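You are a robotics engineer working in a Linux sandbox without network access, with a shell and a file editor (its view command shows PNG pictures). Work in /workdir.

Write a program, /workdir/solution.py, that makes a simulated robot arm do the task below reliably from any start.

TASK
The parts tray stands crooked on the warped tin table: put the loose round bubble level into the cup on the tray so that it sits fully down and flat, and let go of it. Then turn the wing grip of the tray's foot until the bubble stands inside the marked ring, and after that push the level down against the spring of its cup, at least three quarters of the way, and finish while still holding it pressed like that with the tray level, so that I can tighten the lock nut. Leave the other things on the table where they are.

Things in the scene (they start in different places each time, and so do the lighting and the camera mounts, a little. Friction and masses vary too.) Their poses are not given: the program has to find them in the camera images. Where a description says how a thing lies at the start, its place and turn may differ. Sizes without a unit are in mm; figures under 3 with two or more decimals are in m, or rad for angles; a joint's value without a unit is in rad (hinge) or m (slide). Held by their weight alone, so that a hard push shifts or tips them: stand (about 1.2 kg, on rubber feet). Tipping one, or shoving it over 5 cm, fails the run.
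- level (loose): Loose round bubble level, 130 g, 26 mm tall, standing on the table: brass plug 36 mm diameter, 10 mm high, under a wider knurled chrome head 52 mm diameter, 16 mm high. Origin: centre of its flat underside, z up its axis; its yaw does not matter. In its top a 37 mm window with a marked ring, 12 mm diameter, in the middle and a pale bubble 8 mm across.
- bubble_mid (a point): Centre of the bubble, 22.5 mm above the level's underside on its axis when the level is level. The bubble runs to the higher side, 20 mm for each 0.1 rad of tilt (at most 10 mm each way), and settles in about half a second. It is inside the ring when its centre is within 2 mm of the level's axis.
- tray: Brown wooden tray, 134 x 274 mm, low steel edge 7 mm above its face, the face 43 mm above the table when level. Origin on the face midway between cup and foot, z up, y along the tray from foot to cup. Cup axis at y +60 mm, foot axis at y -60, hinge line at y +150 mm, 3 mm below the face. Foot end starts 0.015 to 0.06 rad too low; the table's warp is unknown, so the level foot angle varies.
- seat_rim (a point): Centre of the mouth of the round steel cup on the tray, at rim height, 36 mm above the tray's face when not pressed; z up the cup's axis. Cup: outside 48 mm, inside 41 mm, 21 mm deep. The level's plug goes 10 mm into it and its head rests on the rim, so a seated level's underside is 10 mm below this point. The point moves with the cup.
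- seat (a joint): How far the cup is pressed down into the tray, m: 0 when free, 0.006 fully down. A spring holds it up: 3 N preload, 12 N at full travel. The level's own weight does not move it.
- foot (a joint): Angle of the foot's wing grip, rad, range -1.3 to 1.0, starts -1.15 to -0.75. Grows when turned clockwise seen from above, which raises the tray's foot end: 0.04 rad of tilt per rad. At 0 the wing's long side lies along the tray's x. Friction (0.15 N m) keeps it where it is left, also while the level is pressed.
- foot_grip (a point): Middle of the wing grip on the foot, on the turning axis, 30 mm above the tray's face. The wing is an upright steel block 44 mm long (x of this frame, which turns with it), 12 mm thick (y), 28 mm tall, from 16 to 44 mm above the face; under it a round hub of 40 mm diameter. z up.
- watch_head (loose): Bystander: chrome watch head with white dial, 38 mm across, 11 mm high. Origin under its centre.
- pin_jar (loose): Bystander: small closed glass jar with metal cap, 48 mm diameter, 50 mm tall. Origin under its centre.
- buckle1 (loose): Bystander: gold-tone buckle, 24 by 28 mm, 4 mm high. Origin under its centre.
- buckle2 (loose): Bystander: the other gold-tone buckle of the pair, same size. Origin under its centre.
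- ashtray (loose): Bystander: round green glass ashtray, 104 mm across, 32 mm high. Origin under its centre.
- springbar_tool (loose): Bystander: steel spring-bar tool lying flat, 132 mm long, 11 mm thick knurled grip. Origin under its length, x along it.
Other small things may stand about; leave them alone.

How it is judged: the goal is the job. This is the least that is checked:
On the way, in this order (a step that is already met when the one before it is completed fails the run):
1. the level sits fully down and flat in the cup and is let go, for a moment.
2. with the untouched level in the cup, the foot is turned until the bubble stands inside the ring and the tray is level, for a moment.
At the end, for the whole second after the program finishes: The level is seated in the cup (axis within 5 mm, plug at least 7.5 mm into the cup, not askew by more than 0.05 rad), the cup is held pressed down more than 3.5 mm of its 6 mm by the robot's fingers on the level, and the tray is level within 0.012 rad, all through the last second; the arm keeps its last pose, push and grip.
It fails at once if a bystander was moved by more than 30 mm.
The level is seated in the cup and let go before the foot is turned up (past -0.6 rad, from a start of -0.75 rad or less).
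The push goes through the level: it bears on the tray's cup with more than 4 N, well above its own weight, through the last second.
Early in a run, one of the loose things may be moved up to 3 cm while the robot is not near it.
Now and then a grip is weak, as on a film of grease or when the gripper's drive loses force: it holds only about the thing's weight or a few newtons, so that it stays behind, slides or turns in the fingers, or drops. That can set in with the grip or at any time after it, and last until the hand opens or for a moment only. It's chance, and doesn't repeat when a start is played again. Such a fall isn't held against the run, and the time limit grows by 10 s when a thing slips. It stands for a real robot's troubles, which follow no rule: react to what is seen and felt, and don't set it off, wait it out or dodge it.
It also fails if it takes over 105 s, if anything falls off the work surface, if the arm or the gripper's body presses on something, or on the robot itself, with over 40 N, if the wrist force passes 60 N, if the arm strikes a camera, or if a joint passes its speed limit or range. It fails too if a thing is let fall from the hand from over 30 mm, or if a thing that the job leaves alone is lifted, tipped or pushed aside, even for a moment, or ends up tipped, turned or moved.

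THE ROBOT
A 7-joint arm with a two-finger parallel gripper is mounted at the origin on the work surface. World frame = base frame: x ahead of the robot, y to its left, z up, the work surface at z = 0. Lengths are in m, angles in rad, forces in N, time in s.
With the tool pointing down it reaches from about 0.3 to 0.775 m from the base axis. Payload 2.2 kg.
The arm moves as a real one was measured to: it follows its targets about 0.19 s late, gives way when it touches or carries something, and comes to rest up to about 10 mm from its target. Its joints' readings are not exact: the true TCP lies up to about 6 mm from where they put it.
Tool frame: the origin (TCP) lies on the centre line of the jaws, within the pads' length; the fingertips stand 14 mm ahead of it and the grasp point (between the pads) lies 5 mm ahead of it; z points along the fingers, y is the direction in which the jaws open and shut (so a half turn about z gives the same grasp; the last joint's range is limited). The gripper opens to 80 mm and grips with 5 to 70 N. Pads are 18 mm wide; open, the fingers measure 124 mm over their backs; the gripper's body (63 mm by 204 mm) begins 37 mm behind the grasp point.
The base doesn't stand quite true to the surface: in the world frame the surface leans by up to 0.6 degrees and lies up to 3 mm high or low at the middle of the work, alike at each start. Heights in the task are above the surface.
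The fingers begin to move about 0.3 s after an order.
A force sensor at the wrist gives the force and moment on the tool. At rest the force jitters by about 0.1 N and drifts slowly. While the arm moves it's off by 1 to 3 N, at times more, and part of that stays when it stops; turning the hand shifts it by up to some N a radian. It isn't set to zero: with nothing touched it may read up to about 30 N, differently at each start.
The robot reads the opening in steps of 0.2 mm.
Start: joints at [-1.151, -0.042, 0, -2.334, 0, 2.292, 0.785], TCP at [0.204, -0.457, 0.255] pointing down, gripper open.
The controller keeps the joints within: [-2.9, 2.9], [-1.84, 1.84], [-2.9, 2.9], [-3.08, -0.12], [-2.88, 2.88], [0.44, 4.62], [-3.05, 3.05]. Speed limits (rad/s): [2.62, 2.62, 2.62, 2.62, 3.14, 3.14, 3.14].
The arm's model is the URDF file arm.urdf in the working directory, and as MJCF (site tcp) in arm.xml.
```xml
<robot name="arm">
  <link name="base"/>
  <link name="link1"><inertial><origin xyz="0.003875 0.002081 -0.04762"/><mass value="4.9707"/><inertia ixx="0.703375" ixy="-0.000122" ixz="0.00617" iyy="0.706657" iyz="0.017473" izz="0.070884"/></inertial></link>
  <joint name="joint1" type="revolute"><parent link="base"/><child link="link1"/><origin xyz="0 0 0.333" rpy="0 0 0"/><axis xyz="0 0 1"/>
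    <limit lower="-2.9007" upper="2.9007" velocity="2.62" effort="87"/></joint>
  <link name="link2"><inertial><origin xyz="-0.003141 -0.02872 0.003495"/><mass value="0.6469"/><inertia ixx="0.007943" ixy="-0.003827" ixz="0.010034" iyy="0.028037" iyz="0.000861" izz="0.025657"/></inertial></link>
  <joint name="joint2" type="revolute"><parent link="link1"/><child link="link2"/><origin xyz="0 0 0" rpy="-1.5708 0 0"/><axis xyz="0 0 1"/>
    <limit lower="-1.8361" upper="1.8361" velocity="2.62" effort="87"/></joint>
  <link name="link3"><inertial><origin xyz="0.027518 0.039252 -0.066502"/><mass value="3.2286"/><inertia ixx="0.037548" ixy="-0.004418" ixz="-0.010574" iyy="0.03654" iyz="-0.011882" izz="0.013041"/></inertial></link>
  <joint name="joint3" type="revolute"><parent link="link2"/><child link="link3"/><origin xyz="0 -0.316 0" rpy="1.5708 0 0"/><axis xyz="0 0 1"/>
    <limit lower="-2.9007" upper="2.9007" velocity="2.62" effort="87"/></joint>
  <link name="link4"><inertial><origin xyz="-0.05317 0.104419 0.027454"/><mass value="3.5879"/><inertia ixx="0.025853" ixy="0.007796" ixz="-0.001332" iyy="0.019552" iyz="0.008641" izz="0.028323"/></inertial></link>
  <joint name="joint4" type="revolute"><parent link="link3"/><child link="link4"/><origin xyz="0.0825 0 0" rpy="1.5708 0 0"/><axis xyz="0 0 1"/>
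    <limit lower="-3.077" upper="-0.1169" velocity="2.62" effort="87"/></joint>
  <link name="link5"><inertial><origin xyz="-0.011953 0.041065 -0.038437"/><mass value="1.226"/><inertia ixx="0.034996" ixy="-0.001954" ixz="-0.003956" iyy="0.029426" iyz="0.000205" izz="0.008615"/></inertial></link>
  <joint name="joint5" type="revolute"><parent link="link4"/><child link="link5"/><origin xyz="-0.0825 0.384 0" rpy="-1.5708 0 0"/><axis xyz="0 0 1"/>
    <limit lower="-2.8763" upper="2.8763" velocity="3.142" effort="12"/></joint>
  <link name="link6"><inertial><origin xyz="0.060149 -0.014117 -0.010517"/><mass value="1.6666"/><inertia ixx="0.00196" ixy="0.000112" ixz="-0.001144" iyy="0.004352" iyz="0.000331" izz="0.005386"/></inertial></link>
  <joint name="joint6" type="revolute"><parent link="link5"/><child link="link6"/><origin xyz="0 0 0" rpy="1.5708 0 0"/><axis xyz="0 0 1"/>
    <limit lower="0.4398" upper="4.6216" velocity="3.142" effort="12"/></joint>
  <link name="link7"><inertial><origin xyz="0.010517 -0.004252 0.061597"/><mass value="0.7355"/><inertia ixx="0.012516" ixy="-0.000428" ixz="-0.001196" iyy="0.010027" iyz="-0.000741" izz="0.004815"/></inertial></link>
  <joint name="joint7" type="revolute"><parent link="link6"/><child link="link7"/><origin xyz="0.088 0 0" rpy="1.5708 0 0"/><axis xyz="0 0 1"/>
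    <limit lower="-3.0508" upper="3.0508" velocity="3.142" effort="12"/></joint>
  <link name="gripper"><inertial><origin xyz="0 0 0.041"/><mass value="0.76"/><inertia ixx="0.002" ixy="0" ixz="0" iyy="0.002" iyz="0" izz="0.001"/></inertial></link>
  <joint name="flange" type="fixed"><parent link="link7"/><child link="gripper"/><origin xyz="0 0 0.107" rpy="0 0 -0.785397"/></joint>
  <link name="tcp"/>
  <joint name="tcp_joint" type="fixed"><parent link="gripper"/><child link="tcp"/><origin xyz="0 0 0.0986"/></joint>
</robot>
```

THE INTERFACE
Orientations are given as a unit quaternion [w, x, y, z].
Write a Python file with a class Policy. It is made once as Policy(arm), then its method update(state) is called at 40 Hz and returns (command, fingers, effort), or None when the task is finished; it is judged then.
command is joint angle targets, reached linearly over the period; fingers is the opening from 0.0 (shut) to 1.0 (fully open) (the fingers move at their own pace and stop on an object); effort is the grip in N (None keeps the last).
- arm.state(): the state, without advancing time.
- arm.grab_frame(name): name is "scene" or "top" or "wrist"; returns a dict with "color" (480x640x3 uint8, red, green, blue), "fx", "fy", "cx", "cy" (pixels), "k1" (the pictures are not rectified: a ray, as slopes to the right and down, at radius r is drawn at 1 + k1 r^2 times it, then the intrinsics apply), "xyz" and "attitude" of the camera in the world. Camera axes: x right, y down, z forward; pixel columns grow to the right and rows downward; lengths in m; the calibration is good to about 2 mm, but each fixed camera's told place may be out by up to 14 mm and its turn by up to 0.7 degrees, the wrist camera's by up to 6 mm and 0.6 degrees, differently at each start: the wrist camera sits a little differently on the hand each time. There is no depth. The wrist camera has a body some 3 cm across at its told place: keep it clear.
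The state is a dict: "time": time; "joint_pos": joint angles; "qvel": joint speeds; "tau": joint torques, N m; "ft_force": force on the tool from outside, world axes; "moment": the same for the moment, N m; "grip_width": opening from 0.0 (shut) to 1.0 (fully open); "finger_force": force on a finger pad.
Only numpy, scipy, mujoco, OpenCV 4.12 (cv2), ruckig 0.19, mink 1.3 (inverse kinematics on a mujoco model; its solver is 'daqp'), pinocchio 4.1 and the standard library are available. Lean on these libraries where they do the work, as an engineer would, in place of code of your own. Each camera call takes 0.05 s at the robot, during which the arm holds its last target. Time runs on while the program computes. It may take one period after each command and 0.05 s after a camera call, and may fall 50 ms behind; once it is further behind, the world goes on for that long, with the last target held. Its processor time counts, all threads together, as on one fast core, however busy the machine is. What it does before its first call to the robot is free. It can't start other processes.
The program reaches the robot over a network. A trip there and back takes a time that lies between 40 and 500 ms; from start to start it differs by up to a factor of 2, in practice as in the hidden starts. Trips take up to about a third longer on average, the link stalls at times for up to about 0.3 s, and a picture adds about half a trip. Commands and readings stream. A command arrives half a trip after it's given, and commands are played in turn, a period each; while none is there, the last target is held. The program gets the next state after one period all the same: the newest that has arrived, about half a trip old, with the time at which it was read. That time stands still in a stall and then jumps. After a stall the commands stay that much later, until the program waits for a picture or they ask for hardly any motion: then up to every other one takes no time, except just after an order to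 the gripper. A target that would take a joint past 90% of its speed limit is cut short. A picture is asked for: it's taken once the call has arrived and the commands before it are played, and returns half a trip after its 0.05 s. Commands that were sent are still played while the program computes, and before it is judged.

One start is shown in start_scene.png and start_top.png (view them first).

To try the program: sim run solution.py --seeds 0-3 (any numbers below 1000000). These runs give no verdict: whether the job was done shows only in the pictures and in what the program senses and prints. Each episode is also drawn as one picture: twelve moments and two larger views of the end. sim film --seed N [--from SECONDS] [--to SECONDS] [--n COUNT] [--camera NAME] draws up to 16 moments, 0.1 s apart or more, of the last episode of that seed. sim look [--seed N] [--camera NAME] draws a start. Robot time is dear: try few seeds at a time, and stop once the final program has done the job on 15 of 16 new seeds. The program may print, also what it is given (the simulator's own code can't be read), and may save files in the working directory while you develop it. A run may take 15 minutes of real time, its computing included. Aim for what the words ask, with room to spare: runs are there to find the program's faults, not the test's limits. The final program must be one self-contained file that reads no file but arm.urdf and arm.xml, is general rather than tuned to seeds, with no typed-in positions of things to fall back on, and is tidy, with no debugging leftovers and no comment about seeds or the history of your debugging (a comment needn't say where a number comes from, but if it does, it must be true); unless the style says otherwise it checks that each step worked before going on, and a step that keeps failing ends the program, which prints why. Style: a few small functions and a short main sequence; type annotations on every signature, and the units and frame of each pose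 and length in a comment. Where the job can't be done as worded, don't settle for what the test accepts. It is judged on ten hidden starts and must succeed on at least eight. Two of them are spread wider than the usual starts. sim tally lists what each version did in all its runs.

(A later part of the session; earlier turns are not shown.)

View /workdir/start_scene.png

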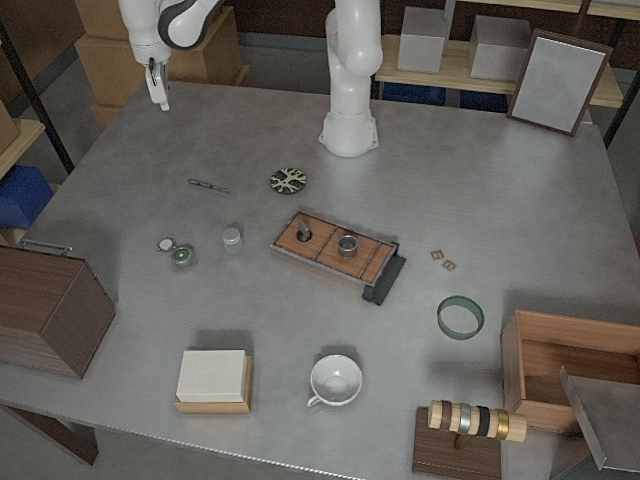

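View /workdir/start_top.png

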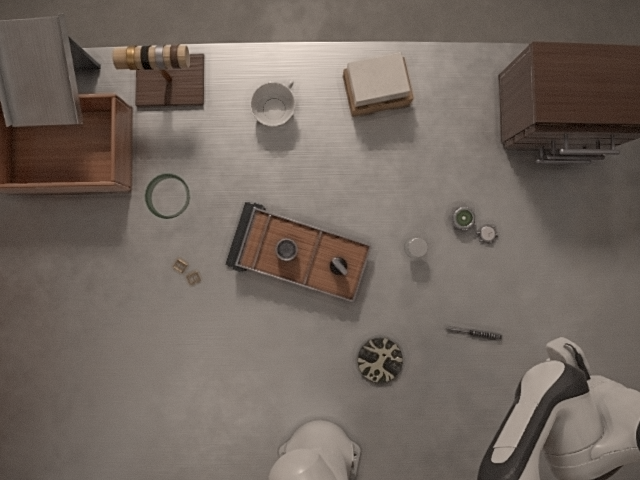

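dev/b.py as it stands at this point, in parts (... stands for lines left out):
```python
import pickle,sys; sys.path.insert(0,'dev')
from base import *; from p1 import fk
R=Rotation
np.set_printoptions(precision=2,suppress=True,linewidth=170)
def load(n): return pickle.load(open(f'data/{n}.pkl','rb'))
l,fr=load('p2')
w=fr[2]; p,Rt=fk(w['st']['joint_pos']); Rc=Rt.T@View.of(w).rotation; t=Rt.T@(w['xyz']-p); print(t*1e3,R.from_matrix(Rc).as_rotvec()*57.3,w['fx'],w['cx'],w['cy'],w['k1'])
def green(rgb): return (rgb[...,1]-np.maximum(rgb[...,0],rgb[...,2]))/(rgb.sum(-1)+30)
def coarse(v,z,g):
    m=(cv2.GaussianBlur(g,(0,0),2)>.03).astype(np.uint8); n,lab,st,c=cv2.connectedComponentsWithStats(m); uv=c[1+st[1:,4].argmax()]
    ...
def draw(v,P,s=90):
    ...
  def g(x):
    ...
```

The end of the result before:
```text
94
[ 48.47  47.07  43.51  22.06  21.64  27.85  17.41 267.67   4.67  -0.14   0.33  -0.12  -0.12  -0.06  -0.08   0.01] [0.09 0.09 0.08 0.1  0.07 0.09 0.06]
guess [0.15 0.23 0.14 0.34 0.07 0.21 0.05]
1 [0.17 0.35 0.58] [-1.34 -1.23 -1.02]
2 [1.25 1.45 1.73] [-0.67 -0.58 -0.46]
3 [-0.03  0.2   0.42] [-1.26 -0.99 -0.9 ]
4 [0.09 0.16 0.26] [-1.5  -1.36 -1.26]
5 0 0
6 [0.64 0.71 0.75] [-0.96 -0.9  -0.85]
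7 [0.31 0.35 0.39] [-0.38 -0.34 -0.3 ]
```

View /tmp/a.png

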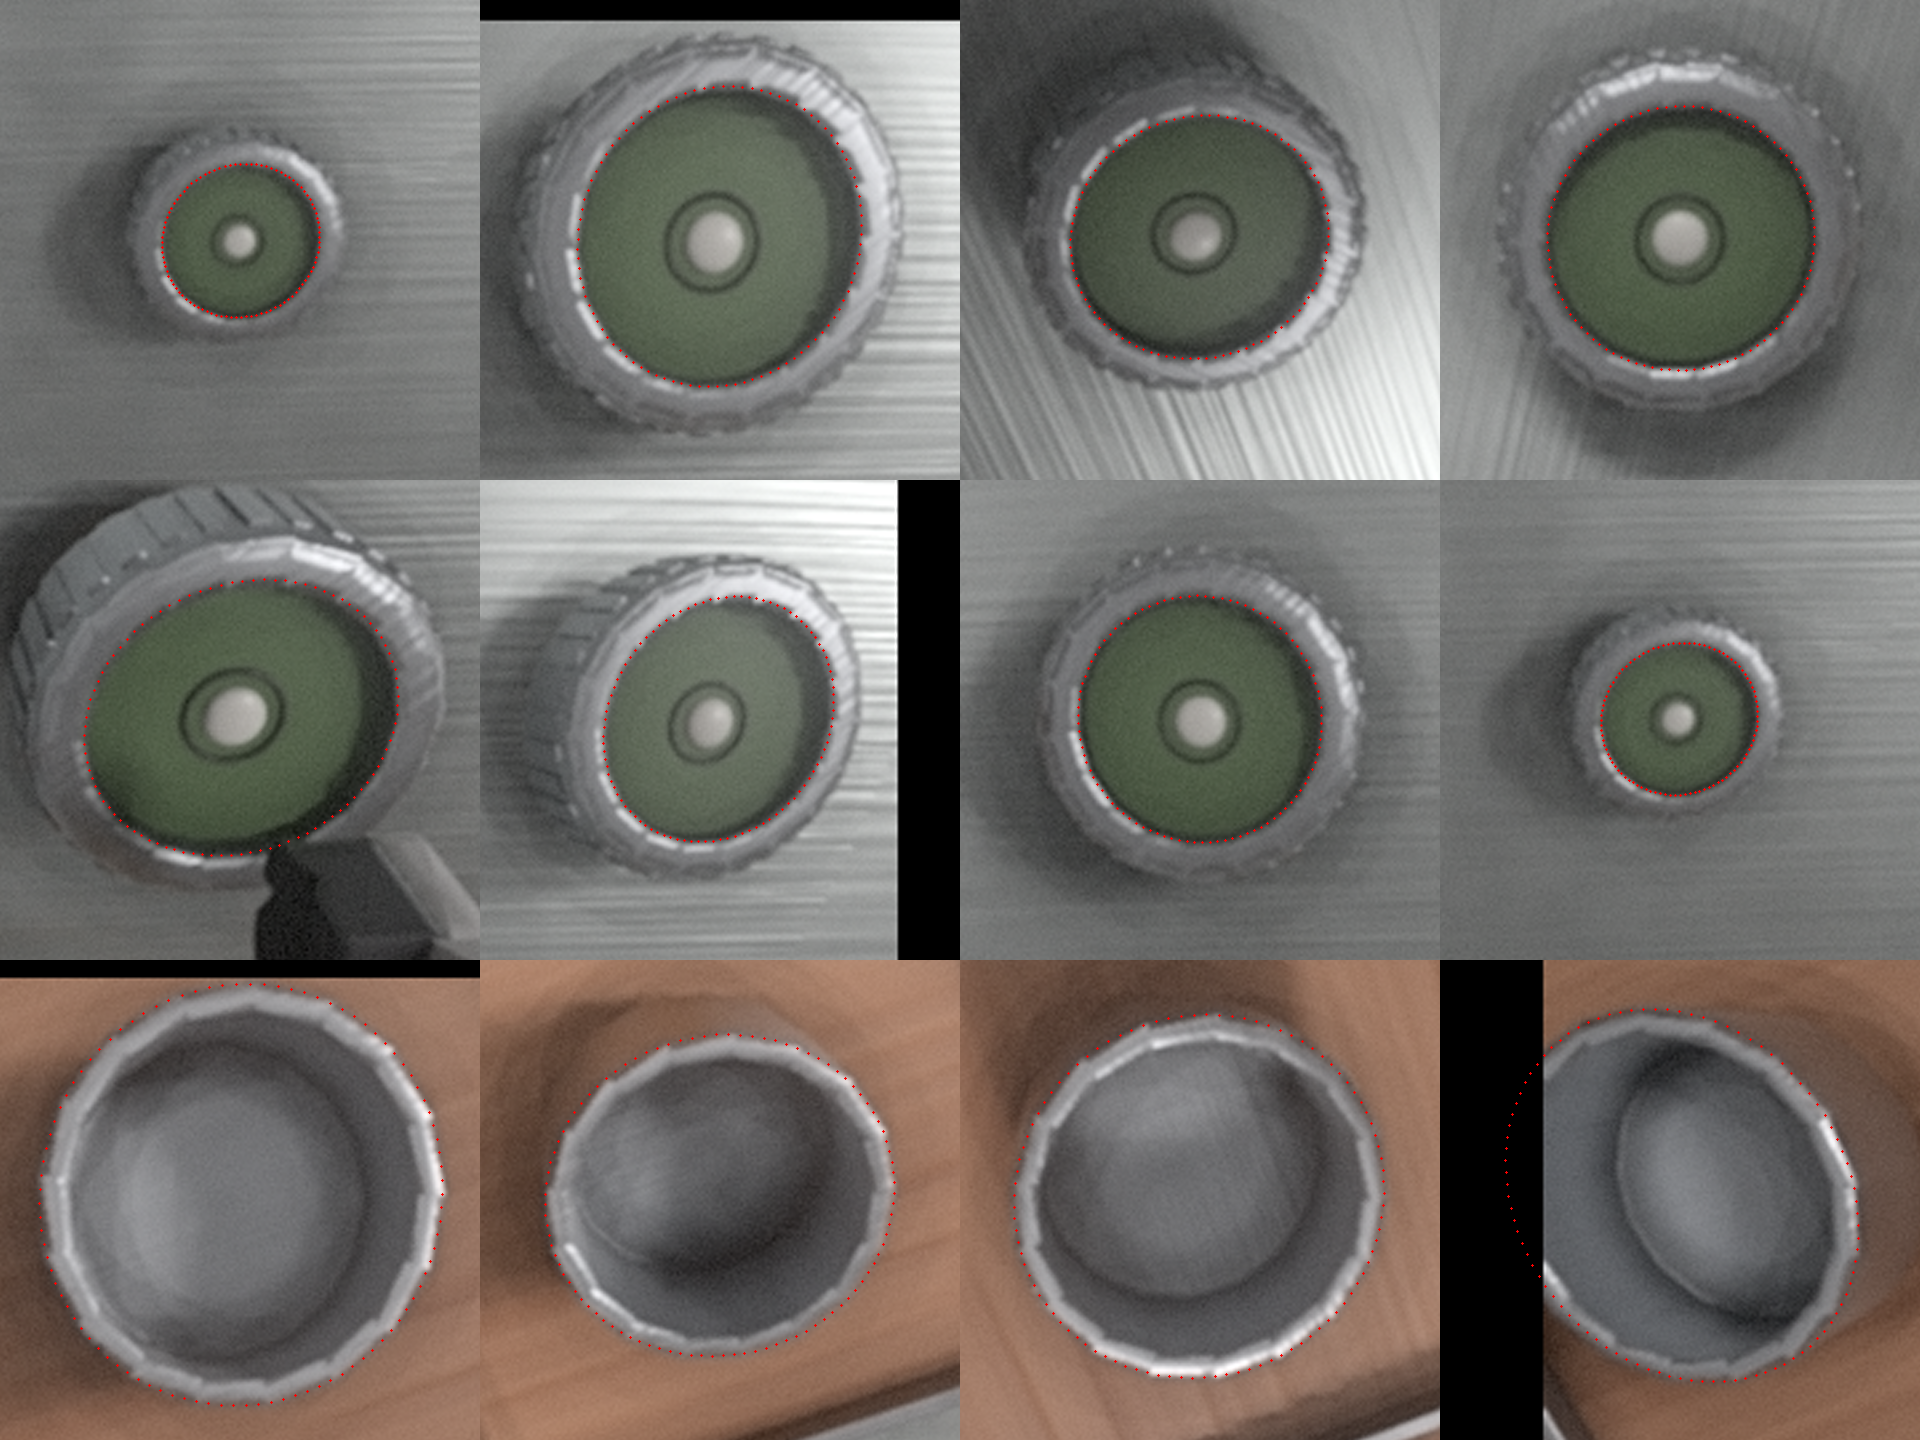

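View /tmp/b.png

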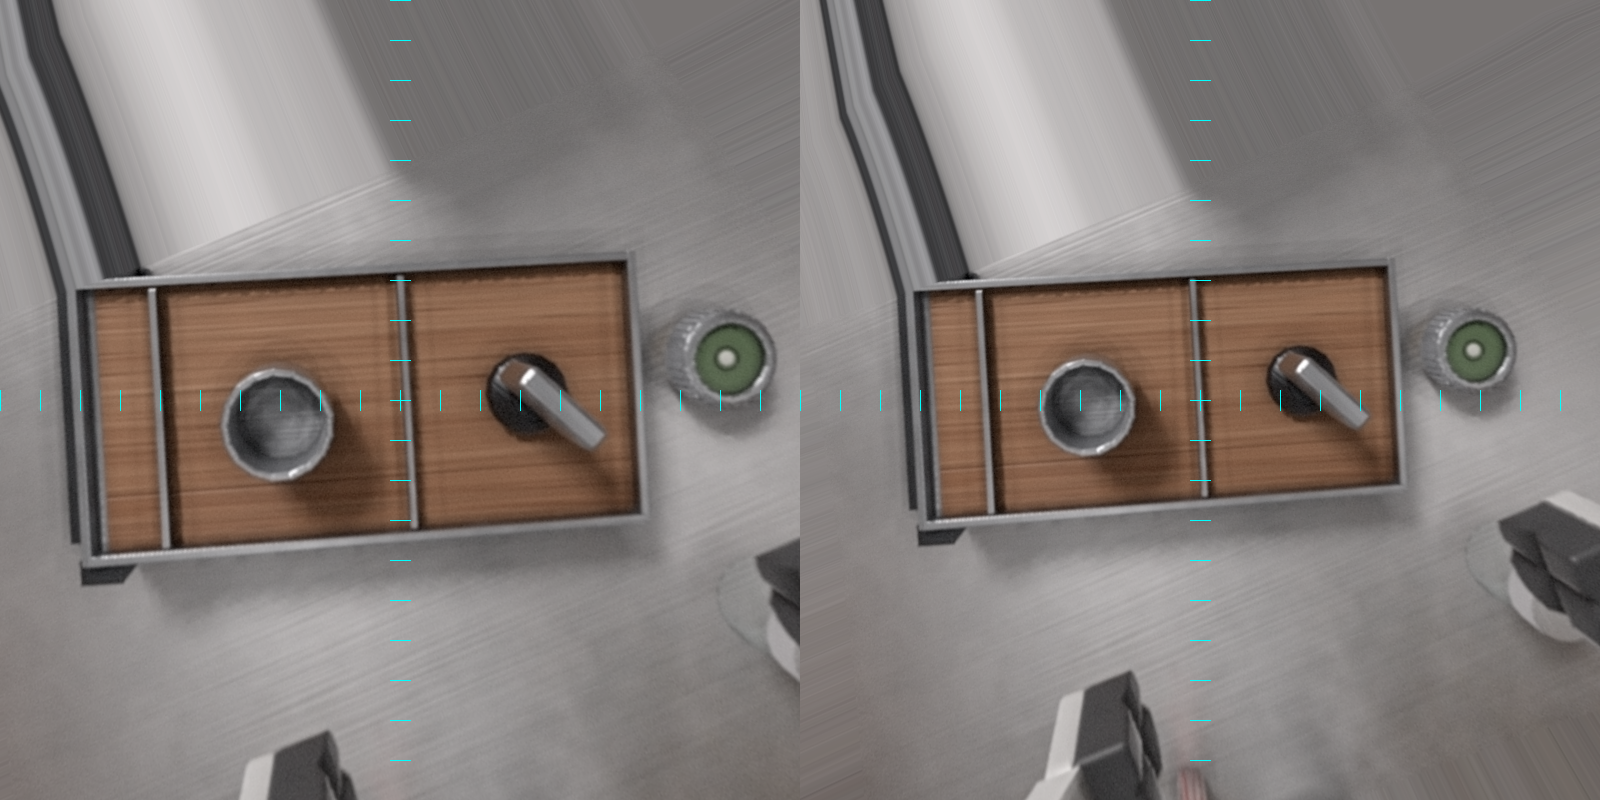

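```bash
cd /workdir; cat > solution.py <<'E'
"""Seat the bubble level in the tray's cup, level the tray with its foot, and hold the level pressed.

Lengths are in m, angles in rad, forces in N. Positions are in the world (base) frame unless a
comment names another. The tool always points down; its yaw is the heading of its x axis, which
is the side that carries the wrist camera.
"""

from collections.abc import Callable, Generator, Iterable
from typing import Any, NamedTuple

import cv2
import mink
import mujoco
import numpy as np
import ruckig
from scipy.optimize import least_squares
from scipy.spatial.transform import Rotation

Array = np.ndarray
Steps = Generator[None, None, Any]  # yields once per control period

PERIOD = 0.025  # s
UP = np.array([0.0, 0.0, 1.0])
TRIES = 4

# The arm's springs and dry friction, fitted to its joint readings.
JOINT_STIFFNESS = np.diag([49.0, 47.0, 45.0, 24.0, 25.0, 26.0, 16.0])  # N m/rad
TOOL_STIFFNESS = np.diag([250.0, 250.0, 250.0, 7.0, 7.0, 7.0])  # N/m, N m/rad
JOINT_FRICTION = np.array([0.5, 0.85, 0.5, 0.65, 0.5, 0.7, 0.3])  # N m

# The hand, in the tool frame (m).
FULL_OPENING = 0.080
FINGERTIP = 0.014  # along z
CAMERA_AHEAD = 0.072  # along x
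HAND_BOXES = (  # middle in x, half size in x, half size in y, underside above the fingertips
    (0.0, 0.011, 0.058, 0.0),  # fingers
    (0.0, 0.032, 0.102, 0.046),  # body
    (0.062, 0.034, 0.026, 0.070),  # camera
)

# The level (m; heights above its underside).
LEVEL_HEIGHT = 0.026
PLUG_HEIGHT = 0.010
WINDOW_HEIGHT = 0.0235
WINDOW_RADIUS = 0.0191  # of the edge as the camera sees it
HEAD_DIAMETER = 0.052
GRIP_HEIGHT = 0.013  # of the fingertips: above the low things on the table
LEVEL_WEIGHT = 1.3  # N
BUBBLE_RUN = 0.2  # m per rad of tilt
RING_PLAY = 0.002  # how far off the axis the bubble is still inside the ring

# The tray (m; heights above its face, y from its origin towards the cup).
FACE_HEIGHT = 0.043  # above the table
CUP_Y, FOOT_Y, HINGE_Y = 0.060, -0.060, 0.150
RIM_HEIGHT = 0.036
RIM_RADIUS = 0.0238  # of the edge as the camera sees it
WING_HEIGHT = 0.044
WING_START = -0.95  # rad, middle of the foot's range of starting angles
TILT_PER_TURN = 0.04  # rad per rad
SEAT_TRAVEL = 0.006
PRESS_FORCE = 19.0  # N; the spring is fully down at 12 N

SURVEY_HEIGHT = 0.2  # m, TCP above the table


class Failed(Exception):
    """A step that did not work; the message says why."""


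def heading(yaw: float) -> Array:
    return np.array([np.cos(yaw), np.sin(yaw), 0.0])


def pointing_down(yaw: float) -> Array:
    """Rotation from the tool frame to the world."""
    return np.column_stack([heading(yaw), heading(yaw - np.pi / 2), -UP])


def at_height(point: Array, z: float) -> Array:
    return np.array([point[0], point[1], z])


class Level(NamedTuple):
    window: Array  # centre of the window, world (m)
    axis: Array  # unit vector up its axis, world

    @property
    def underside(self) -> Array:
        return self.window - WINDOW_HEIGHT * self.axis

    @property
    def tilt(self) -> float:
        return float(np.arccos(min(self.axis[2], 1.0)))


class Tray(NamedTuple):
    rim: Array  # centre of the cup's mouth, world (m)
    yaw: float  # heading of the tray's x axis (rad)
    droop: float = 0.0  # how far the foot end is too low (rad)

    def point(self, x: float, y: float, z: float) -> Array:
        """World position of a point given in the tray's frame (m)."""
        turn = Rotation.from_euler("xz", [self.droop, self.yaw])
        return self.rim + turn.apply([x, y - CUP_Y, z - RIM_HEIGHT])

    def raised(self, angle: float) -> "Tray":
        """The tray after its foot end has risen by `angle` about the hinge."""
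        return self._replace(rim=self.rim + (HINGE_Y - CUP_Y) * angle * UP, droop=self.droop - angle)


# ---------------------------------------------------------------- pictures


class View(NamedTuple):
    rgb: Array
    focal: Array  # px
    centre: Array  # px
    k1: float
    position: Array  # of the camera, world (m)
    rotation: Array  # from the camera frame to the world

    def project(self, points: Array) -> Array:
        """Pixels at which world points (m) are drawn."""
        local = (points - self.position) @ self.rotation
        slopes = local[..., :2] / np.maximum(local[..., 2:], 1e-3)
        radius2 = np.minimum((slopes**2).sum(-1, keepdims=True), 2.0)
        return slopes * (1 + self.k1 * radius2) * self.focal + self.centre


def greenness(rgb: Array) -> Array:
    return (rgb[..., 1] - np.maximum(rgb[..., 0], rgb[..., 2])) / (rgb.sum(-1) + 30)


def brownness(rgb: Array) -> Array:
    return (rgb[..., 0] - rgb[..., 2]) / (rgb.sum(-1) + 30)


def sample(image: Array, pixels: Array, border: int = cv2.BORDER_REPLICATE) -> Array:
    return cv2.remap(image, pixels.astype(np.float32), None, cv2.INTER_LINEAR, borderMode=border)


def flat_grid(half: float, cell: float) -> Array:
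    """Square of horizontal offsets (m), `half` each way; rows run along x and columns along y."""
    ticks = cell * np.arange(-round(half / cell), round(half / cell) + 1)
    return np.stack(np.meshgrid(ticks, ticks, [0.0], indexing="ij"), -1)[:, :, 0]


def match(view: View, image: Array, pattern: Callable[[Array, Array], Array], size: float, near: Array,
          radius: float, cell: float, yaws: Iterable[float] = (0.0,)) -> tuple[float, Array, float]:
    """Best contrast, place and yaw of a flat pattern within `radius` of `near`, at the height of `near`.

    pattern(x, y) is > 0 where the image should be high and < 0 where it should be low, for points
    in the pattern's own frame (m) up to `size` from its origin.
    """
    offsets, patch = flat_grid(radius + size, cell), flat_grid(size, cell)
    plan = sample(image, view.project(near + offsets), cv2.BORDER_CONSTANT)
    outside = np.linalg.norm(offsets, axis=-1) > radius
    best = (-np.inf, near, 0.0)
    for yaw in yaws:
        signs = pattern(patch @ heading(yaw), patch @ heading(yaw + np.pi / 2))
        kernel = (signs > 0) / (signs > 0).sum() - (signs < 0) / (signs < 0).sum()
        contrast = np.where(outside, -np.inf, cv2.filter2D(plan, -1, kernel.astype(np.float32)))
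        if contrast.max() > best[0]:
            best = (float(contrast.max()), near + offsets.reshape(-1, 3)[contrast.argmax()], yaw)
    return best


def spot(radius: float, gap: float, size: float) -> Callable[[Array, Array], Array]:
    """Pattern of a disc of `radius` in a surround that reaches from `gap` to `size` (m)."""
    return lambda x, y: np.select([np.hypot(x, y) < r for r in (radius, gap, size)], [1, 0, -1])


def fit_outline(view: View, shade: Array, outline: Callable[[Array], Array], spread: list[float],
                slack: int) -> tuple[Array, float]:
    """Parameters that lay an outline on the picture's edges, and the share of it that found one.

    outline(parameters) gives two rows of 3D points: on the edge, and just off it on the side where
    `shade` is higher. The parameters are expected at 0 +- `spread`, the outline within `slack` px.
    """
    def drawn(scaled: Array) -> tuple[Array, Array]:
        edge, beside = view.project(outline(scaled * spread))
        return edge, (beside - edge) / np.linalg.norm(beside - edge, axis=1, keepdims=True)

    def misfit(scaled: Array) -> Array:
        return ((drawn(scaled)[0] - found) * normal).sum(1)

    shade = cv2.GaussianBlur(shade, (0, 0), 0.8)
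    scaled = np.zeros(len(spread))
    edge, normal = drawn(scaled)
    shifted = edge + flat_grid(slack, 2.0)[..., :2].reshape(-1, 1, 2)
    rise = sample(shade, shifted + 4 * normal) - sample(shade, shifted - 4 * normal)
    edge = shifted[np.minimum(rise, 0.6).sum(1).argmax()]
    for span in (9, 6, 4, 3):  # px searched to either side
        steps = np.arange(-span - 1, span + 1.01, 0.25)
        profile = sample(shade, edge[:, None] + steps[:, None] * normal[:, None])
        rise = profile[:, 8:] - profile[:, :-8]
        found = edge + steps[4 + rise.argmax(1), None] * normal
        scaled = least_squares(lambda s: np.r_[misfit(s), s], scaled, loss="cauchy" if span < 9 else "soft_l1",
                               max_nfev=10).x
        edge, normal = drawn(scaled)
    return scaled * spread, float(np.mean((abs(misfit(scaled)) < 1.5) & (rise.max(1) > 0.06)))


def circle(centre: Array, radius: float, axis: Array = UP, middle: float = 0.0, arc: float = np.pi) -> Array:
    """Outline of a circle, higher outside, over the headings `middle` +- `arc`."""
    angles = middle + np.linspace(-arc, arc, 80, endpoint=False)
    rays = np.cross(np.column_stack([-np.sin(angles), np.cos(angles), 0 * angles]), axis)
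    rays /= np.linalg.norm(rays, axis=1, keepdims=True)
    return centre + radius * np.stack([rays, 1.02 * rays])


def pad_outline() -> Array:
    """Outline of the dark pads of the open fingers, lighter outside, in the tool frame (m)."""
    rows = []
    for side in (-1, 1):
        corners = np.array([[8.7, 42, 14], [8.7, 49.3, 14], [8.7, 49.3, -0.3], [-8.7, 48.3, -0.3], [-8.7, 42, -0.3]])
        for start, end, outward in zip(corners, corners[1:], ([0, 0, 1], [0, 1, 0], [0, 1, 0], [-1, 0, 0])):
            edge = np.linspace(start, end, 12)[1:-1]
            rows.append(np.stack([edge, edge + 0.1 * np.array(outward)]) * [1, side, 1] / 1000)
    return np.concatenate(rows, axis=1)


def find_tray(view: View, near: Array, radius: float, cell: float, yaws: Array) -> Tray:
    """The tray's rough pose, from its wooden face and the gaps that cup and foot leave in it."""
    def pattern(x: Array, y: Array) -> Array:
        beyond = np.maximum(abs(x) - 0.063, abs(y - 0.017) - 0.133)
        fittings = (np.hypot(x, y - CUP_Y) < 0.024) | (np.hypot(x, y - FOOT_Y) < 0.020)
        return np.select([fittings, beyond < 0, beyond < 0.010], [-1, 1, -1])

    wood = np.clip((brownness(view.rgb) - 0.05) / 0.1, 0, 1)
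    contrast, origin, yaw = match(view, wood, pattern, 0.18, at_height(near, FACE_HEIGHT), radius, cell, yaws)
    if contrast < 0.3:
        raise Failed("the tray is not in sight")
    return Tray(origin + CUP_Y * heading(yaw + np.pi / 2) + RIM_HEIGHT * UP, yaw)


def spot_level(view: View, near: Array, radius: float, heights: Iterable[float]) -> Array | None:
    """Rough place of the level's green window, trying it at each of `heights`."""
    green = np.minimum(greenness(view.rgb), 0.1)
    matches = [match(view, green, spot(0.017, 0.021, 0.030), 0.030, at_height(near, z), radius, 0.002) for z in heights]
    contrast, window, _ = max(matches, key=lambda m: m[0])
    return window if contrast > 0.018 else None


def measure_level(view: View, near: Array, slack: int = 16) -> Level | None:
    """The level's pose from the edge of its window, which is expected at `near`."""
    def posed(change: Array) -> Level:
        return Level(near + change[:3], Rotation.from_rotvec([*change[3:], 0]).apply(UP))

    change, share = fit_outline(view, np.log(view.rgb[..., 2] + 15),
                                lambda c: circle(posed(c).window, WINDOW_RADIUS, posed(c).axis),
                                [0.01, 0.01, 0.02, 0.05, 0.05], slack)
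    level = posed(change)
    green = sample(view.rgb, view.project(circle(level.window, 0.013, level.axis)))
    return level if share > 0.55 and np.median(greenness(green)) > 0.02 else None


def measure_bubble(view: View, level: Level) -> Array:
    """The bubble's offset from the level's axis (m, world axes)."""
    contrast, bubble, _ = match(view, np.log(view.rgb[..., 2] + 15), spot(0.0037, 0.0043, 0.006), 0.006,
                                level.window, 0.012, 0.0002)
    if contrast < 0.15:
        raise Failed("the bubble is not in sight")
    return bubble - level.window


def measure_rim(view: View, near: Array, slack: int, front: float | None = None) -> Array | None:
    """Centre of the cup's mouth; with `front`, from the arc at that heading and at the height of `near`."""
    middle, arc, rise = (0.0, np.pi, 0.02) if front is None else (front, 1.1, 1e-5)
    change, share = fit_outline(view, 4 * brownness(view.rgb), lambda c: circle(near + c, RIM_RADIUS, UP, middle, arc),
                                [0.01, 0.01, rise], slack)
    return near + change if share > 0.45 else None


def measure_wing(view: View, near: Array, yaw: float) -> tuple[Array, float] | None:
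    """Middle and heading of the wing's top face; of its two headings, the one nearer to `yaw`."""
    def pattern(x: Array, y: Array) -> Array:
        beyond = np.maximum(abs(x) - 0.0215, abs(y) - 0.0055)
        return np.select([beyond < 0, beyond < 0.004], [1, -1])

    steel = (view.rgb[..., 2] - 0.6 * view.rgb[..., 0]) / 100
    _, top, yaw = match(view, steel, pattern, 0.028, near, 0.02, 0.001, yaw + np.arange(-1.5, 1.6, 0.1))
    contrast, top, yaw = match(view, steel, pattern, 0.028, top, 0.003, 0.0004, yaw + np.arange(-0.1, 0.11, 0.02))
    return (top, yaw) if contrast > 0.1 else None


def obstacles(view: View, level: Level, tray: Tray) -> list[tuple[float, Array]]:
    """What stands around the level: groups of points on the tops of things, each with a weight."""
    offsets = flat_grid(0.16, 0.002)
    ground = at_height(level.window, 0.0) + offsets
    apart = np.linalg.norm(offsets, axis=-1) > 0.036
    local = (ground - tray.point(0, 0.027, 0)) @ pointing_down(tray.yaw)
    beyond_tray = np.maximum(abs(local[..., 0]) - 0.069, abs(local[..., 1]) - 0.149)
    grey = cv2.GaussianBlur(np.log(view.rgb.mean(-1) + 15), (0, 0), 1.5)
    slope = np.hypot(*np.gradient(grey))
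    marks = apart & (sample(slope, view.project(ground + 0.011 * UP), cv2.BORDER_CONSTANT) > 0.045)
    brown = sample(cv2.blur(brownness(view.rgb), (9, 9)), view.project(ground + FACE_HEIGHT * UP), cv2.BORDER_CONSTANT)
    fittings = [circle(tray.rim, 0.024)[0], circle(tray.point(0, FOOT_Y, WING_HEIGHT), 0.023)[0]]
    groups = [(1.0, ground[beyond_tray < 0] + (FACE_HEIGHT + 0.007) * UP),
              (1.0, np.vstack(fittings)),
              (1.0, ground[(brown > 0.13) & (beyond_tray > 0.02)] + 0.18 * UP),
              (1.0, jar_cap(view, ground + 0.05 * UP, apart & (beyond_tray > 0.02))),
              (0.3, ground[marks] + 0.011 * UP)]
    return [(weight, points) for weight, points in groups if len(points)]


def jar_cap(view: View, grid: Array, allowed: Array) -> Array:
    """Points of the roundest cap-sized edge centred on an allowed point of `grid` (2 mm cells), if any."""
    grey = cv2.GaussianBlur(np.log(view.rgb.mean(-1) + 15), (0, 0), 1.0)
    along_x, along_y = np.gradient(sample(grey, view.project(grid)))
    direction = (along_x + 1j * along_y) ** 2 / (along_x**2 + along_y**2 + 0.015**2)  # angle doubled: either polarity
    patch = flat_grid(0.028, 0.002)
    ring = abs(np.linalg.norm(patch, axis=-1) - 0.024) < 0.0015
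    kernel = ring * np.exp(2j * np.arctan2(patch[..., 1], patch[..., 0])) / ring.sum()
    roundness = allowed * sum(cv2.filter2D(part(direction), -1, part(kernel)) for part in (np.real, np.imag))
    if roundness.max() < 0.2:
        return np.empty((0, 3))
    return circle(grid.reshape(-1, 3)[roundness.argmax()], 0.024)[0]


def clearest_yaw(view: View, level: Level, tray: Tray) -> float:
    """The tool yaw at which the hand, down at the level, stays furthest from everything else."""
    groups = obstacles(view, level, tray)
    tips = at_height(level.window, level.underside[2] + GRIP_HEIGHT)

    def risk(yaw: float) -> float:
        total = 0.01 * abs(yaw - tray.yaw)
        for weight, points in groups:
            x, y, below = ((points[::1 + len(points) // 1500] - tips) @ pointing_down(yaw)).T
            for middle, half_x, half_y, above in HAND_BOXES:
                gaps = np.maximum([abs(x - middle) - half_x, abs(y) - half_y, 1.5 * (below + above)], 0)
                total += weight * np.exp(-np.linalg.norm(gaps, axis=0).min() / 0.01)
        return total

    return min(np.arctan2(tips[1], tips[0]) + np.arange(-1.8, 2.4, 0.1), key=risk)


# ---------------------------------------------------------------- the robot


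class Robot:
    """Cartesian moves, the gripper and the cameras, on top of the joint-target interface."""

    def __init__(self, arm: Any) -> None:
        model = mujoco.MjModel.from_xml_path("arm.xml")
        self.sensed, self.planned = mink.Configuration(model), mink.Configuration(model)
        self.tool_task = mink.FrameTask("tcp", "site", 1.0, 1.0)
        self.elbow_task = mink.PostureTask(model, [0, 0, 0.02, 0, 0, 0, 0])
        self.elbow_task.set_target(np.zeros(7))
        self.arm, self.state = arm, arm.state()
        self.planned.update(self.state["joint_pos"])
        position, rotation = self.tool()
        self.pose = np.r_[position, np.arctan2(rotation[1, 0], rotation[0, 0])]  # wanted TCP (m) and yaw
        self.home = self.pose.copy()
        self.goal = self.planned.q  # wanted joint angles, trim included
        self.trim = np.zeros(7)  # rad, takes out the error that is left at rest
        self.drag = np.zeros(7)  # -1 to 1, the way each joint last moved
        self.push = 0.0  # N, downward
        self.opening = FULL_OPENING  # m
        self.free_force = self.state["ft_force"]  # N, the reading with nothing touched
        self.trip = 0.3  # s, there and back over the network
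        self.mount_fix = (np.zeros(3), np.eye(3))  # true wrist camera pose in the frame of the told one

    def tool(self) -> tuple[Array, Array]:
        """Position (m) and rotation of the tool in the world, by the joint readings."""
        self.sensed.update(self.state["joint_pos"])
        pose = self.sensed.get_transform_frame_to_world("tcp", "site")
        return pose.translation(), pose.rotation().as_matrix()

    def width(self) -> float:
        return self.state["grip_width"] * FULL_OPENING

    def contact(self) -> Array:
        """Force on the tool (N, world axes) since the last picture."""
        return self.state["ft_force"] - self.free_force

    def command(self) -> tuple[Array, float, float]:
        """Joint targets for the wanted pose, led by enough to overcome friction and to give the push."""
        rotation = mink.SO3.from_matrix(pointing_down(self.pose[3]))
        self.tool_task.set_target(mink.SE3.from_rotation_and_translation(rotation, self.pose[:3]))
        for _ in range(2):
            step = mink.solve_ik(self.planned, [self.tool_task, self.elbow_task], 1.0, "daqp", 1e-6)
            self.planned.integrate_inplace(step, 1.0)
        goal = self.planned.q + self.trim
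        self.drag = np.clip(self.drag + (goal - self.goal) / 0.001, -1, 1)
        self.goal = goal
        jacobian = self.planned.get_frame_jacobian("tcp", "site")  # tool axes
        stiffness = JOINT_STIFFNESS + jacobian.T @ TOOL_STIFFNESS @ jacobian
        lead = np.linalg.solve(stiffness, JOINT_FRICTION * self.drag + jacobian[2] * self.push)
        return goal + lead, self.opening / FULL_OPENING, 40.0

    def move(self, position: Array, yaw: float | None = None, speed: float = 0.35, spin: float = 1.4) -> Steps:
        """Lead the TCP in a straight line to `position` (m), at up to `speed` (m/s) and `spin` (rad/s)."""
        plan, path = ruckig.InputParameter(4), ruckig.Trajectory(4)
        plan.current_position = self.pose
        plan.target_position = [*position, self.pose[3] if yaw is None else yaw]
        plan.max_velocity = [speed] * 3 + [spin]
        plan.max_acceleration = [0.7] * 3 + [3.0]
        plan.max_jerk = [4.0] * 3 + [15.0]
        plan.synchronization = ruckig.Synchronization.Phase
        ruckig.Ruckig(4).calculate(plan, path)
        for time in np.arange(PERIOD, path.duration + PERIOD, PERIOD):
            self.pose = np.array(path.at_time(min(time, path.duration))[0])
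            yield

    def rise(self, z: float) -> Steps:
        yield from self.move(at_height(self.pose, max(z, self.pose[2])))

    def lean(self, force: float, seconds: float) -> Steps:
        """Ramp the downward push to `force` (N)."""
        for self.push in np.linspace(self.push, force, round(seconds / PERIOD)):
            yield

    def wait(self, seconds: float) -> Steps:
        yield
        end = self.state["time"] + seconds
        while self.state["time"] < end:
            yield

    def rest(self) -> Steps:
        """Wait until the commands so far have been played and the arm is still."""
        yield from self.wait(self.trip + 0.25)
        end = self.state["time"] + 1.0
        while abs(self.state["qvel"]).max() > 0.008 and self.state["time"] < end:
            yield

    def settle(self, tolerance: float) -> Steps:
        """Trim the TCP to within `tolerance` (m) of the wanted pose; False if something is in the way."""
        yield from self.rest()
        for _ in range(5):
            if np.linalg.norm(self.contact()) > 8.0:
                return False
            if np.linalg.norm(self.tool()[0] - self.pose[:3]) < tolerance:
                break
            error = self.planned.q - self.state["joint_pos"]
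            for _ in range(4):
                self.trim += 0.2 * error
                yield
            yield from self.rest()
        return np.linalg.norm(self.tool()[0] - self.pose[:3]) < 3 * tolerance

    def grip(self, opening: float) -> Steps:
        """Send the fingers to `opening` (m) and wait until they stop."""
        self.opening = opening
        yield from self.wait(self.trip + 0.4)
        before = np.inf
        while abs(self.width() - before) > 0.0005:
            before = self.width()
            yield from self.wait(0.12)

    def look(self, camera: str = "wrist") -> View:
        """Take a picture; the hand must be touching nothing, as the force sensor is zeroed too."""
        asked = self.arm.state()["time"]
        frame = self.arm.grab_frame(camera)
        self.state = self.arm.state()
        self.trip += 0.4 * ((self.state["time"] - asked - 0.05) / 1.5 - self.trip)
        self.free_force = self.state["ft_force"]
        position = np.array(frame["xyz"])
        rotation = Rotation.from_quat(frame["attitude"], scalar_first=True).as_matrix()
        if camera == "wrist":
            position, rotation = position + rotation @ self.mount_fix[0], rotation @ self.mount_fix[1]
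        return View(frame["color"].astype(np.float32), np.array([frame["fx"], frame["fy"]]),
                    np.array([frame["cx"], frame["cy"]]), frame["k1"], position, rotation)

    def look_from(self, position: Array, yaw: float | None = None) -> Steps:
        yield from self.move(position, yaw)
        yield from self.rest()
        return self.look()

    def align_camera(self, view: View) -> bool:
        """Correct the wrist camera's mount by where the open pads appear in `view`, taken at rest."""
        position, rotation = self.tool()
        pads = position + pad_outline() @ rotation.T - view.position

        def turned(change: Array) -> Array:
            return Rotation.from_rotvec(change[3] * UP).as_matrix()

        change, share = fit_outline(view, np.log(view.rgb.max(-1) + 15),
                                    lambda c: view.position + (pads - c[:3]) @ turned(c), [0.006] * 3 + [0.01], 50)
        if share > 0.55:
            self.mount_fix = (view.rotation.T @ change[:3], view.rotation.T @ turned(change) @ view.rotation)
        return share > 0.55


# ---------------------------------------------------------------- the job


def survey_tray(robot: Robot, tray: Tray) -> Steps:
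    """Calibrate the wrist camera and measure the roughly known tray with it."""
    aligned = robot.align_camera(robot.look())
    for attempt in range(TRIES):
        above = at_height(tray.point(-0.04, 0.04 - 0.02 * attempt, 0), 0.17)
        view = yield from robot.look_from(above, tray.yaw)
        if not aligned:
            aligned = robot.align_camera(view)
            continue
        tray = find_tray(view, tray.point(0, 0, 0), 0.05, 0.002, tray.yaw + np.arange(-0.1, 0.11, 0.02))
        rim = measure_rim(view, tray.rim, 30)
        if rim is not None:
            return tray._replace(rim=rim)
    raise Failed("the cup could not be measured" if aligned else "the wrist camera does not show the finger pads")


def search_table(robot: Robot) -> Steps:
    """Rough place of the level in the top camera's picture, taken with the arm out of the way."""
    yield from robot.move(robot.home[:3], robot.home[3])
    view = robot.look("top")
    window = spot_level(view, view.position, 0.6, [WINDOW_HEIGHT + FACE_HEIGHT / 2])
    if window is None:
        raise Failed("the level is not in sight, or no longer stands upright")
    return window


def survey_level(robot: Robot, near: Array) -> Steps:
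    """The level's pose and the picture that it came from; looks first above `near`, then everywhere."""
    for attempt in range(3):
        yield from robot.rise(SURVEY_HEIGHT - 0.04)
        if attempt == 1:
            near = yield from search_table(robot)
        yaw = 0.5 * attempt
        view = yield from robot.look_from(at_height(near, SURVEY_HEIGHT), yaw)
        window = spot_level(view, near, 0.15, WINDOW_HEIGHT + np.arange(0, 0.09, 0.02))
        level = None if window is None else measure_level(view, window)
        if level is not None:
            return level, view
    raise Failed("the level's window could not be measured")


def holds_level(robot: Robot) -> bool:
    return abs(robot.width() - HEAD_DIAMETER) < 0.006


def pick(robot: Robot, level: Level, yaw: float, tray: Tray) -> Steps:
    """Grip the level's head and lift it above the tray's fittings; True if it came along."""
    robot.opening = 0.072
    yield from robot.move(at_height(level.window, SURVEY_HEIGHT - 0.01), yaw)
    view = yield from robot.look_from(level.window + 0.055 * UP)
    window = spot_level(view, level.window, 0.04, [level.window[2]])
    level = None if window is None else measure_level(view, window)
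    if level is None or np.linalg.norm((level.window - robot.pose[:3])[:2]) > 0.012:
        return False
    tcp = level.window + (GRIP_HEIGHT + FINGERTIP - WINDOW_HEIGHT) * UP
    yield from robot.move(tcp + 0.035 * UP)
    yield from robot.move(tcp, speed=0.06)
    if not (yield from robot.settle(0.002)):
        return False
    yield from robot.grip(0.0)
    if not holds_level(robot):
        return False
    yield from robot.lean(-LEVEL_WEIGHT, 0.1)
    yield from robot.rise(tray.rim[2] + 0.025 + GRIP_HEIGHT + FINGERTIP)
    return holds_level(robot)


def lower_and_release(robot: Robot, tcp: Array) -> Steps:
    """Lower the held level until the TCP is at `tcp` and let go; False, still held, if it stops short."""
    yield from robot.move(tcp, speed=0.03)
    yield from robot.lean(2.0, 0.2)
    yield from robot.rest()
    arrived = robot.tool()[0][2] < tcp[2] + 0.005
    if arrived:
        yield from robot.grip(0.072)
    yield from robot.lean(0.0 if arrived else -LEVEL_WEIGHT, 0.1)
    return arrived


def insert(robot: Robot, tray: Tray, spare: Array) -> Steps:
    """Put the held level into the cup, or on the table at `spare` if it hangs askew; returns where it went."""
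    hover = tray.rim + (0.025 + GRIP_HEIGHT + FINGERTIP) * UP
    for _ in range(TRIES):
        yield from robot.rise(hover[2])
        view = yield from robot.look_from(hover, tray.yaw)
        if not holds_level(robot):
            return (robot.last_held, False)
        tcp = robot.tool()[0]
        level = measure_level(view, tcp - 0.005 * UP, 40)
        if level is None or level.tilt > 0.2:
            break
        rim = measure_rim(view, tray.rim, 30, tray.yaw)
        if rim is None:
            hover = hover + 0.005 * UP
            continue
        on_rim = tcp + rim - level.underside
        yield from robot.move(on_rim + 0.006 * UP, speed=0.06)
        yield from robot.settle(0.0009)
        if (yield from lower_and_release(robot, on_rim - PLUG_HEIGHT * UP)):
            return (rim, True)
    raise Failed("the level does not go into the cup")


def read_level(robot: Robot, tray: Tray) -> Steps:
    """The level and its bubble's offset (m), seen from straight above; None unless it sits in the cup."""
    window = tray.rim + (WINDOW_HEIGHT - PLUG_HEIGHT) * UP
    yield from robot.rise(window[2] + 0.04)
    view = yield from robot.look_from(window + 0.05 * UP - (CAMERA_AHEAD - 0.008) * heading(tray.yaw), tray.yaw)
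    level = measure_level(view, window, 40)
    if level is None or np.linalg.norm((level.window - window)[:2]) > 0.007 or abs(level.window[2] - window[2]) > 0.0045:
        return None
    return level, measure_bubble(view, level)


def seat_level(robot: Robot, tray: Tray, near: Array) -> Steps:
    """Bring the level from around `near` into the cup; returns the first reading of it there."""
    for _ in range(TRIES):
        level, view = yield from survey_level(robot, near)
        near = level.window
        if (yield from pick(robot, level, clearest_yaw(view, level, tray), tray)):
            near, _ = yield from insert(robot, tray, level.underside)
        if robot.opening == 0.0:
            robot.push = 0.0
            yield from robot.grip(0.072)
        if np.linalg.norm((near - tray.rim)[:2]) < 0.02 and (reading := (yield from read_level(robot, tray))):
            return reading
    raise Failed("the level could not be seated in the cup")


def turn_foot(robot: Robot, tray: Tray, yaw: float) -> Steps:
    """Turn the wing, expected at heading `yaw`, to take out the tray's droop; returns its new heading."""
    robot.opening = 0.056
    top = tray.point(0, FOOT_Y, WING_HEIGHT)
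    view = yield from robot.look_from(at_height(top, robot.pose[2]), yaw)
    wing = measure_wing(view, top, yaw)
    if wing is None:
        raise Failed("the wing grip is not in sight")
    top, yaw = wing
    tcp = top + (FINGERTIP - 0.019) * UP
    yield from robot.move(tcp + 0.03 * UP, yaw)
    yield from robot.move(tcp, speed=0.06)
    if not (yield from robot.settle(0.002)):
        return yaw
    yield from robot.grip(0.0)
    if abs(robot.width() - 0.012) < 0.004:
        yaw -= tray.droop / TILT_PER_TURN
        yield from robot.move(tcp + (HINGE_Y - FOOT_Y) * tray.droop * UP, yaw, spin=0.7)
        yield from robot.rest()
    yield from robot.grip(0.056)
    return yaw


def droop_of(bubble: Array, tray: Tray) -> float:
    return float(bubble @ heading(tray.yaw + np.pi / 2)) / BUBBLE_RUN


def level_tray(robot: Robot, tray: Tray, level: Level, bubble: Array) -> Steps:
    """Turn the foot until the bubble is in the middle of the ring; returns the level's pose then."""
    yaw = tray.yaw - WING_START
    for turns in range(TRIES + 1):
        droop = droop_of(bubble, tray)
        if abs(droop) * BUBBLE_RUN < 0.35 * RING_PLAY or turns == TRIES:
            break
        tray = tray._replace(droop=droop)
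        yaw = yield from turn_foot(robot, tray, yaw)
        reading = yield from read_level(robot, tray.raised(droop / 2))
        if reading is None:
            raise Failed("the level no longer sits in the cup")
        level, bubble = reading
        tray = tray.raised(droop - droop_of(bubble, tray))
    if np.linalg.norm(bubble) > RING_PLAY:
        raise Failed(f"the bubble stays {1000 * np.linalg.norm(bubble):.1f} mm off the middle of the ring")
    return level


def press(robot: Robot, level: Level) -> Steps:
    """Push the level down with the fingertips until the cup's spring is fully down, and keep it there."""
    touch = level.window + (LEVEL_HEIGHT - WINDOW_HEIGHT + FINGERTIP) * UP
    robot.opening = 0.012
    yield from robot.move(touch + 0.02 * UP)
    yield from robot.move(touch + 0.005 * UP, speed=0.06)
    yield from robot.settle(0.0015)
    yield from robot.grip(0.012)
    robot.free_force = robot.state["ft_force"]
    yield from robot.move(touch - SEAT_TRAVEL * UP, speed=0.02)
    for _ in range(TRIES):
        yield from robot.lean(min(robot.push + PRESS_FORCE - robot.contact()[2], 2 * PRESS_FORCE), 1.0)
        yield from robot.rest()
        force, depth = robot.contact()[2], touch[2] - robot.tool()[0][2]
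        if abs(force - PRESS_FORCE) < 3.0:
            break
    if force < PRESS_FORCE - 3.0 or depth < 0.75 * SEAT_TRAVEL:
        raise Failed(f"the level went down {1000 * depth:.1f} mm under {force:.0f} N")
    print(f"Holding the level {1000 * depth:.1f} mm down with {force:.0f} N.")


def job(robot: Robot) -> Steps:
    top = robot.look("top")
    tray = find_tray(top, top.position, 0.45, 0.005, np.arange(-np.pi, np.pi, 0.07))
    near = spot_level(top, top.position, 0.6, [WINDOW_HEIGHT])
    if near is None:
        raise Failed("the level is not in sight")
    tray = yield from survey_tray(robot, tray)
    level, bubble = yield from seat_level(robot, tray, near)
    level = yield from level_tray(robot, tray, level, bubble)
    yield from press(robot, level)


class Policy:
    def __init__(self, arm: Any) -> None:
        self.robot = Robot(arm)
        self.steps = job(self.robot)

    def update(self, state: dict[str, Any]) -> tuple[Array, float, float] | None:
        self.robot.state = state
        try:
            next(self.steps)
        except StopIteration:
            return None
        except Failed as reason:
            print(f"Stopped: {reason}.")
            return None
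        return self.robot.command()
E
cat > dev/off.py <<'E'
import sys,pickle,time; sys.path.insert(0,'.')
from solution import *
np.set_printoptions(precision=4,suppress=True,linewidth=170)
def load(n): return pickle.load(open(f'data/{n}.pkl','rb'))
def V(f): return View(f["color"].astype(np.float32), np.array([f["fx"], f["fy"]]),np.array([f["cx"], f["cy"]]), f["k1"], np.array(f["xyz"]),Rotation.from_quat(f["attitude"], scalar_first=True).as_matrix())
E
cat > dev/t1.py <<'E'
exec(open('dev/off.py').read())
import solution as S
m0=S.match
def m(*a,**k):
    r=m0(*a,**k); last.append(round(r[0],3)); return r
S.match=m
top=load('p0')['top']; ims=[]
for i in list(range(1,13))+['s']:
    f=dict(top,color=cv2.imread(f'pics/look_{i}.png' if i!='s' else 'start_top.png')[...,::-1]); v=V(f); last=[]; t=time.process_time()
    tr=find_tray(v, v.position, 0.45, 0.005, np.arange(-np.pi, np.pi, 0.07)); L=spot_level(v,v.position,.6,[.0235]); print(i,tr.rim,round(tr.yaw,2),L,last,round(time.process_time()-t,2))
l,fr=load('p2')
for i in (3,4,5,7,8,9,10,11):
    v=V(fr[i]); last=[]; t=time.process_time(); w=spot_level(v,np.array([.55,-.33,0]),.15,WINDOW_HEIGHT + np.arange(0, 0.09, 0.02)); L=measure_level(v,w); print(i,w,L,last,L and measure_bubble(v,L),last[-1],round(time.process_time()-t,2))
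for n,i,y in (('p2',16,1.),('p1',8,.6),('p1',7,.6),('p1',4,.6)):
    v=V(load(n)[1][i]); last=[]; print(measure_wing(v,np.array([.675,.05,.08] if n=='p2' else [.607,-.105,.08]),y),last)
E
python dev/t1.py
```

```text
1 [0.6494 0.0089 0.079 ] -0.34 [0.6513 0.0044 0.0235] [0.808, 0.067] 0.64
2 [0.6473 0.1599 0.079 ] 0.29 [0.6513 0.1684 0.0235] [0.768, 0.064] 0.51
3 [0.5194 0.0139 0.079 ] -0.34 [0.5153 0.0144 0.0235] [0.814, 0.064] 0.6
4 [0.5588 0.1424 0.079 ] 0.01 [0.5553 0.1404 0.0235] [0.816, 0.049] 0.57
5 [ 0.6844 -0.0061  0.079 ] -0.34 [ 0.6873 -0.0096  0.0235] [0.754, 0.06] 0.5
6 [0.668  0.0773 0.079 ] -0.06 [0.6693 0.0804 0.0235] [0.805, 0.051] 0.59
7 [0.6572 0.1019 0.079 ] -0.13 [0.6593 0.0964 0.0235] [0.746, 0.043] 0.58
8 [0.6704 0.0302 0.079 ] -0.27 [0.6713 0.0284 0.0235] [0.784, 0.058] 0.51
9 [0.5405 0.1717 0.079 ] 0.15 [0.5393 0.1724 0.0235] [0.831, 0.057] 0.53
10 [0.6213 0.131  0.079 ] 0.22 [0.6253 0.1344 0.0235] [0.712, 0.061] 0.63
11 [0.6504 0.1202 0.079 ] -0.27 [0.6493 0.1204 0.0235] [0.801, 0.052] 0.62
12 [0.5644 0.0889 0.079 ] -0.34 [0.5593 0.0924 0.0235] [0.799, 0.062] 0.54
s [0.4894 0.0689 0.079 ] -0.34 [ 0.4513 -0.0496  0.0235] [0.811, 0.064] 0.5
3 [ 0.548  -0.344   0.0235] Level(window=array([ 0.5488, -0.3451,  0.0225]), axis=array([ 0.0765, -0.002 ,  0.9971])) [0.036, 0.033, 0.028, 0.022, 0.017, 0.638] [0.0002 0.0002 0.    ] 0.638 0.1
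4 [ 0.548  -0.342   0.0235] Level(window=array([ 0.5493, -0.3418,  0.0274]), axis=array([-0.0024, -0.0107,  0.9999])) [0.03, 0.025, 0.017, 0.012, 0.007, 0.571] [0.     0.0006 0.    ] 0.571 0.11
5 [ 0.546  -0.348   0.0235] Level(window=array([ 0.5473, -0.3486,  0.0288]), axis=array([-0.0267, -0.0087,  0.9996])) [0.027, 0.023, 0.015, 0.01, 0.006, 0.542] [-0.0002  0.0008  0.    ] 0.542 0.09
7 [ 0.554  -0.34    0.0235] Level(window=array([ 0.5551, -0.3413,  0.0264]), axis=array([-0.0312,  0.0625,  0.9976])) [0.04, 0.034, 0.023, 0.016, 0.01, 0.691] [ 0.0004 -0.0008  0.    ] 0.691 0.08
8 [ 0.546  -0.344   0.0235] Level(window=array([ 0.5482, -0.3439,  0.0255]), axis=array([0.0306, 0.0129, 0.9994])) [0.044, 0.034, 0.022, 0.014, 0.007, 0.727] [0.001  0.0006 0.    ] 0.727 0.09
9 [ 0.55   -0.344   0.0235] Level(window=array([ 0.552 , -0.3408,  0.0301]), axis=array([-0.0138, -0.0186,  0.9997])) [0.024, 0.02, 0.014, 0.01, 0.007, 0.489] [-0.0002  0.0014  0.    ] 0.489 0.09
10 [ 0.546  -0.342   0.0235] Level(window=array([ 0.5473, -0.3424,  0.0266]), axis=array([-0.0107,  0.0959,  0.9953])) [0.04, 0.036, 0.026, 0.019, 0.013, 0.688] [ 0.0002 -0.0006  0.    ] 0.688 0.09
11 [ 0.548  -0.344   0.0235] Level(window=array([ 0.5486, -0.3452,  0.0223]), axis=array([0.0633, 0.0119, 0.9979])) [0.036, 0.033, 0.028, 0.022, 0.017, 0.638] [0.0004 0.0002 0.    ] 0.638 0.1
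(array([0.6826, 0.047 , 0.08  ]), np.float64(1.3000000000000016)) [0.347, 0.347]
(array([ 0.6038, -0.1138,  0.08  ]), np.float64(0.42000000000000115)) [0.409, 0.413]
(array([ 0.6004, -0.1104,  0.08  ]), np.float64(0.5000000000000012)) [0.406, 0.413]
(array([ 0.603 , -0.1114,  0.08  ]), np.float64(0.44000000000000117)) [0.407, 0.414]
```

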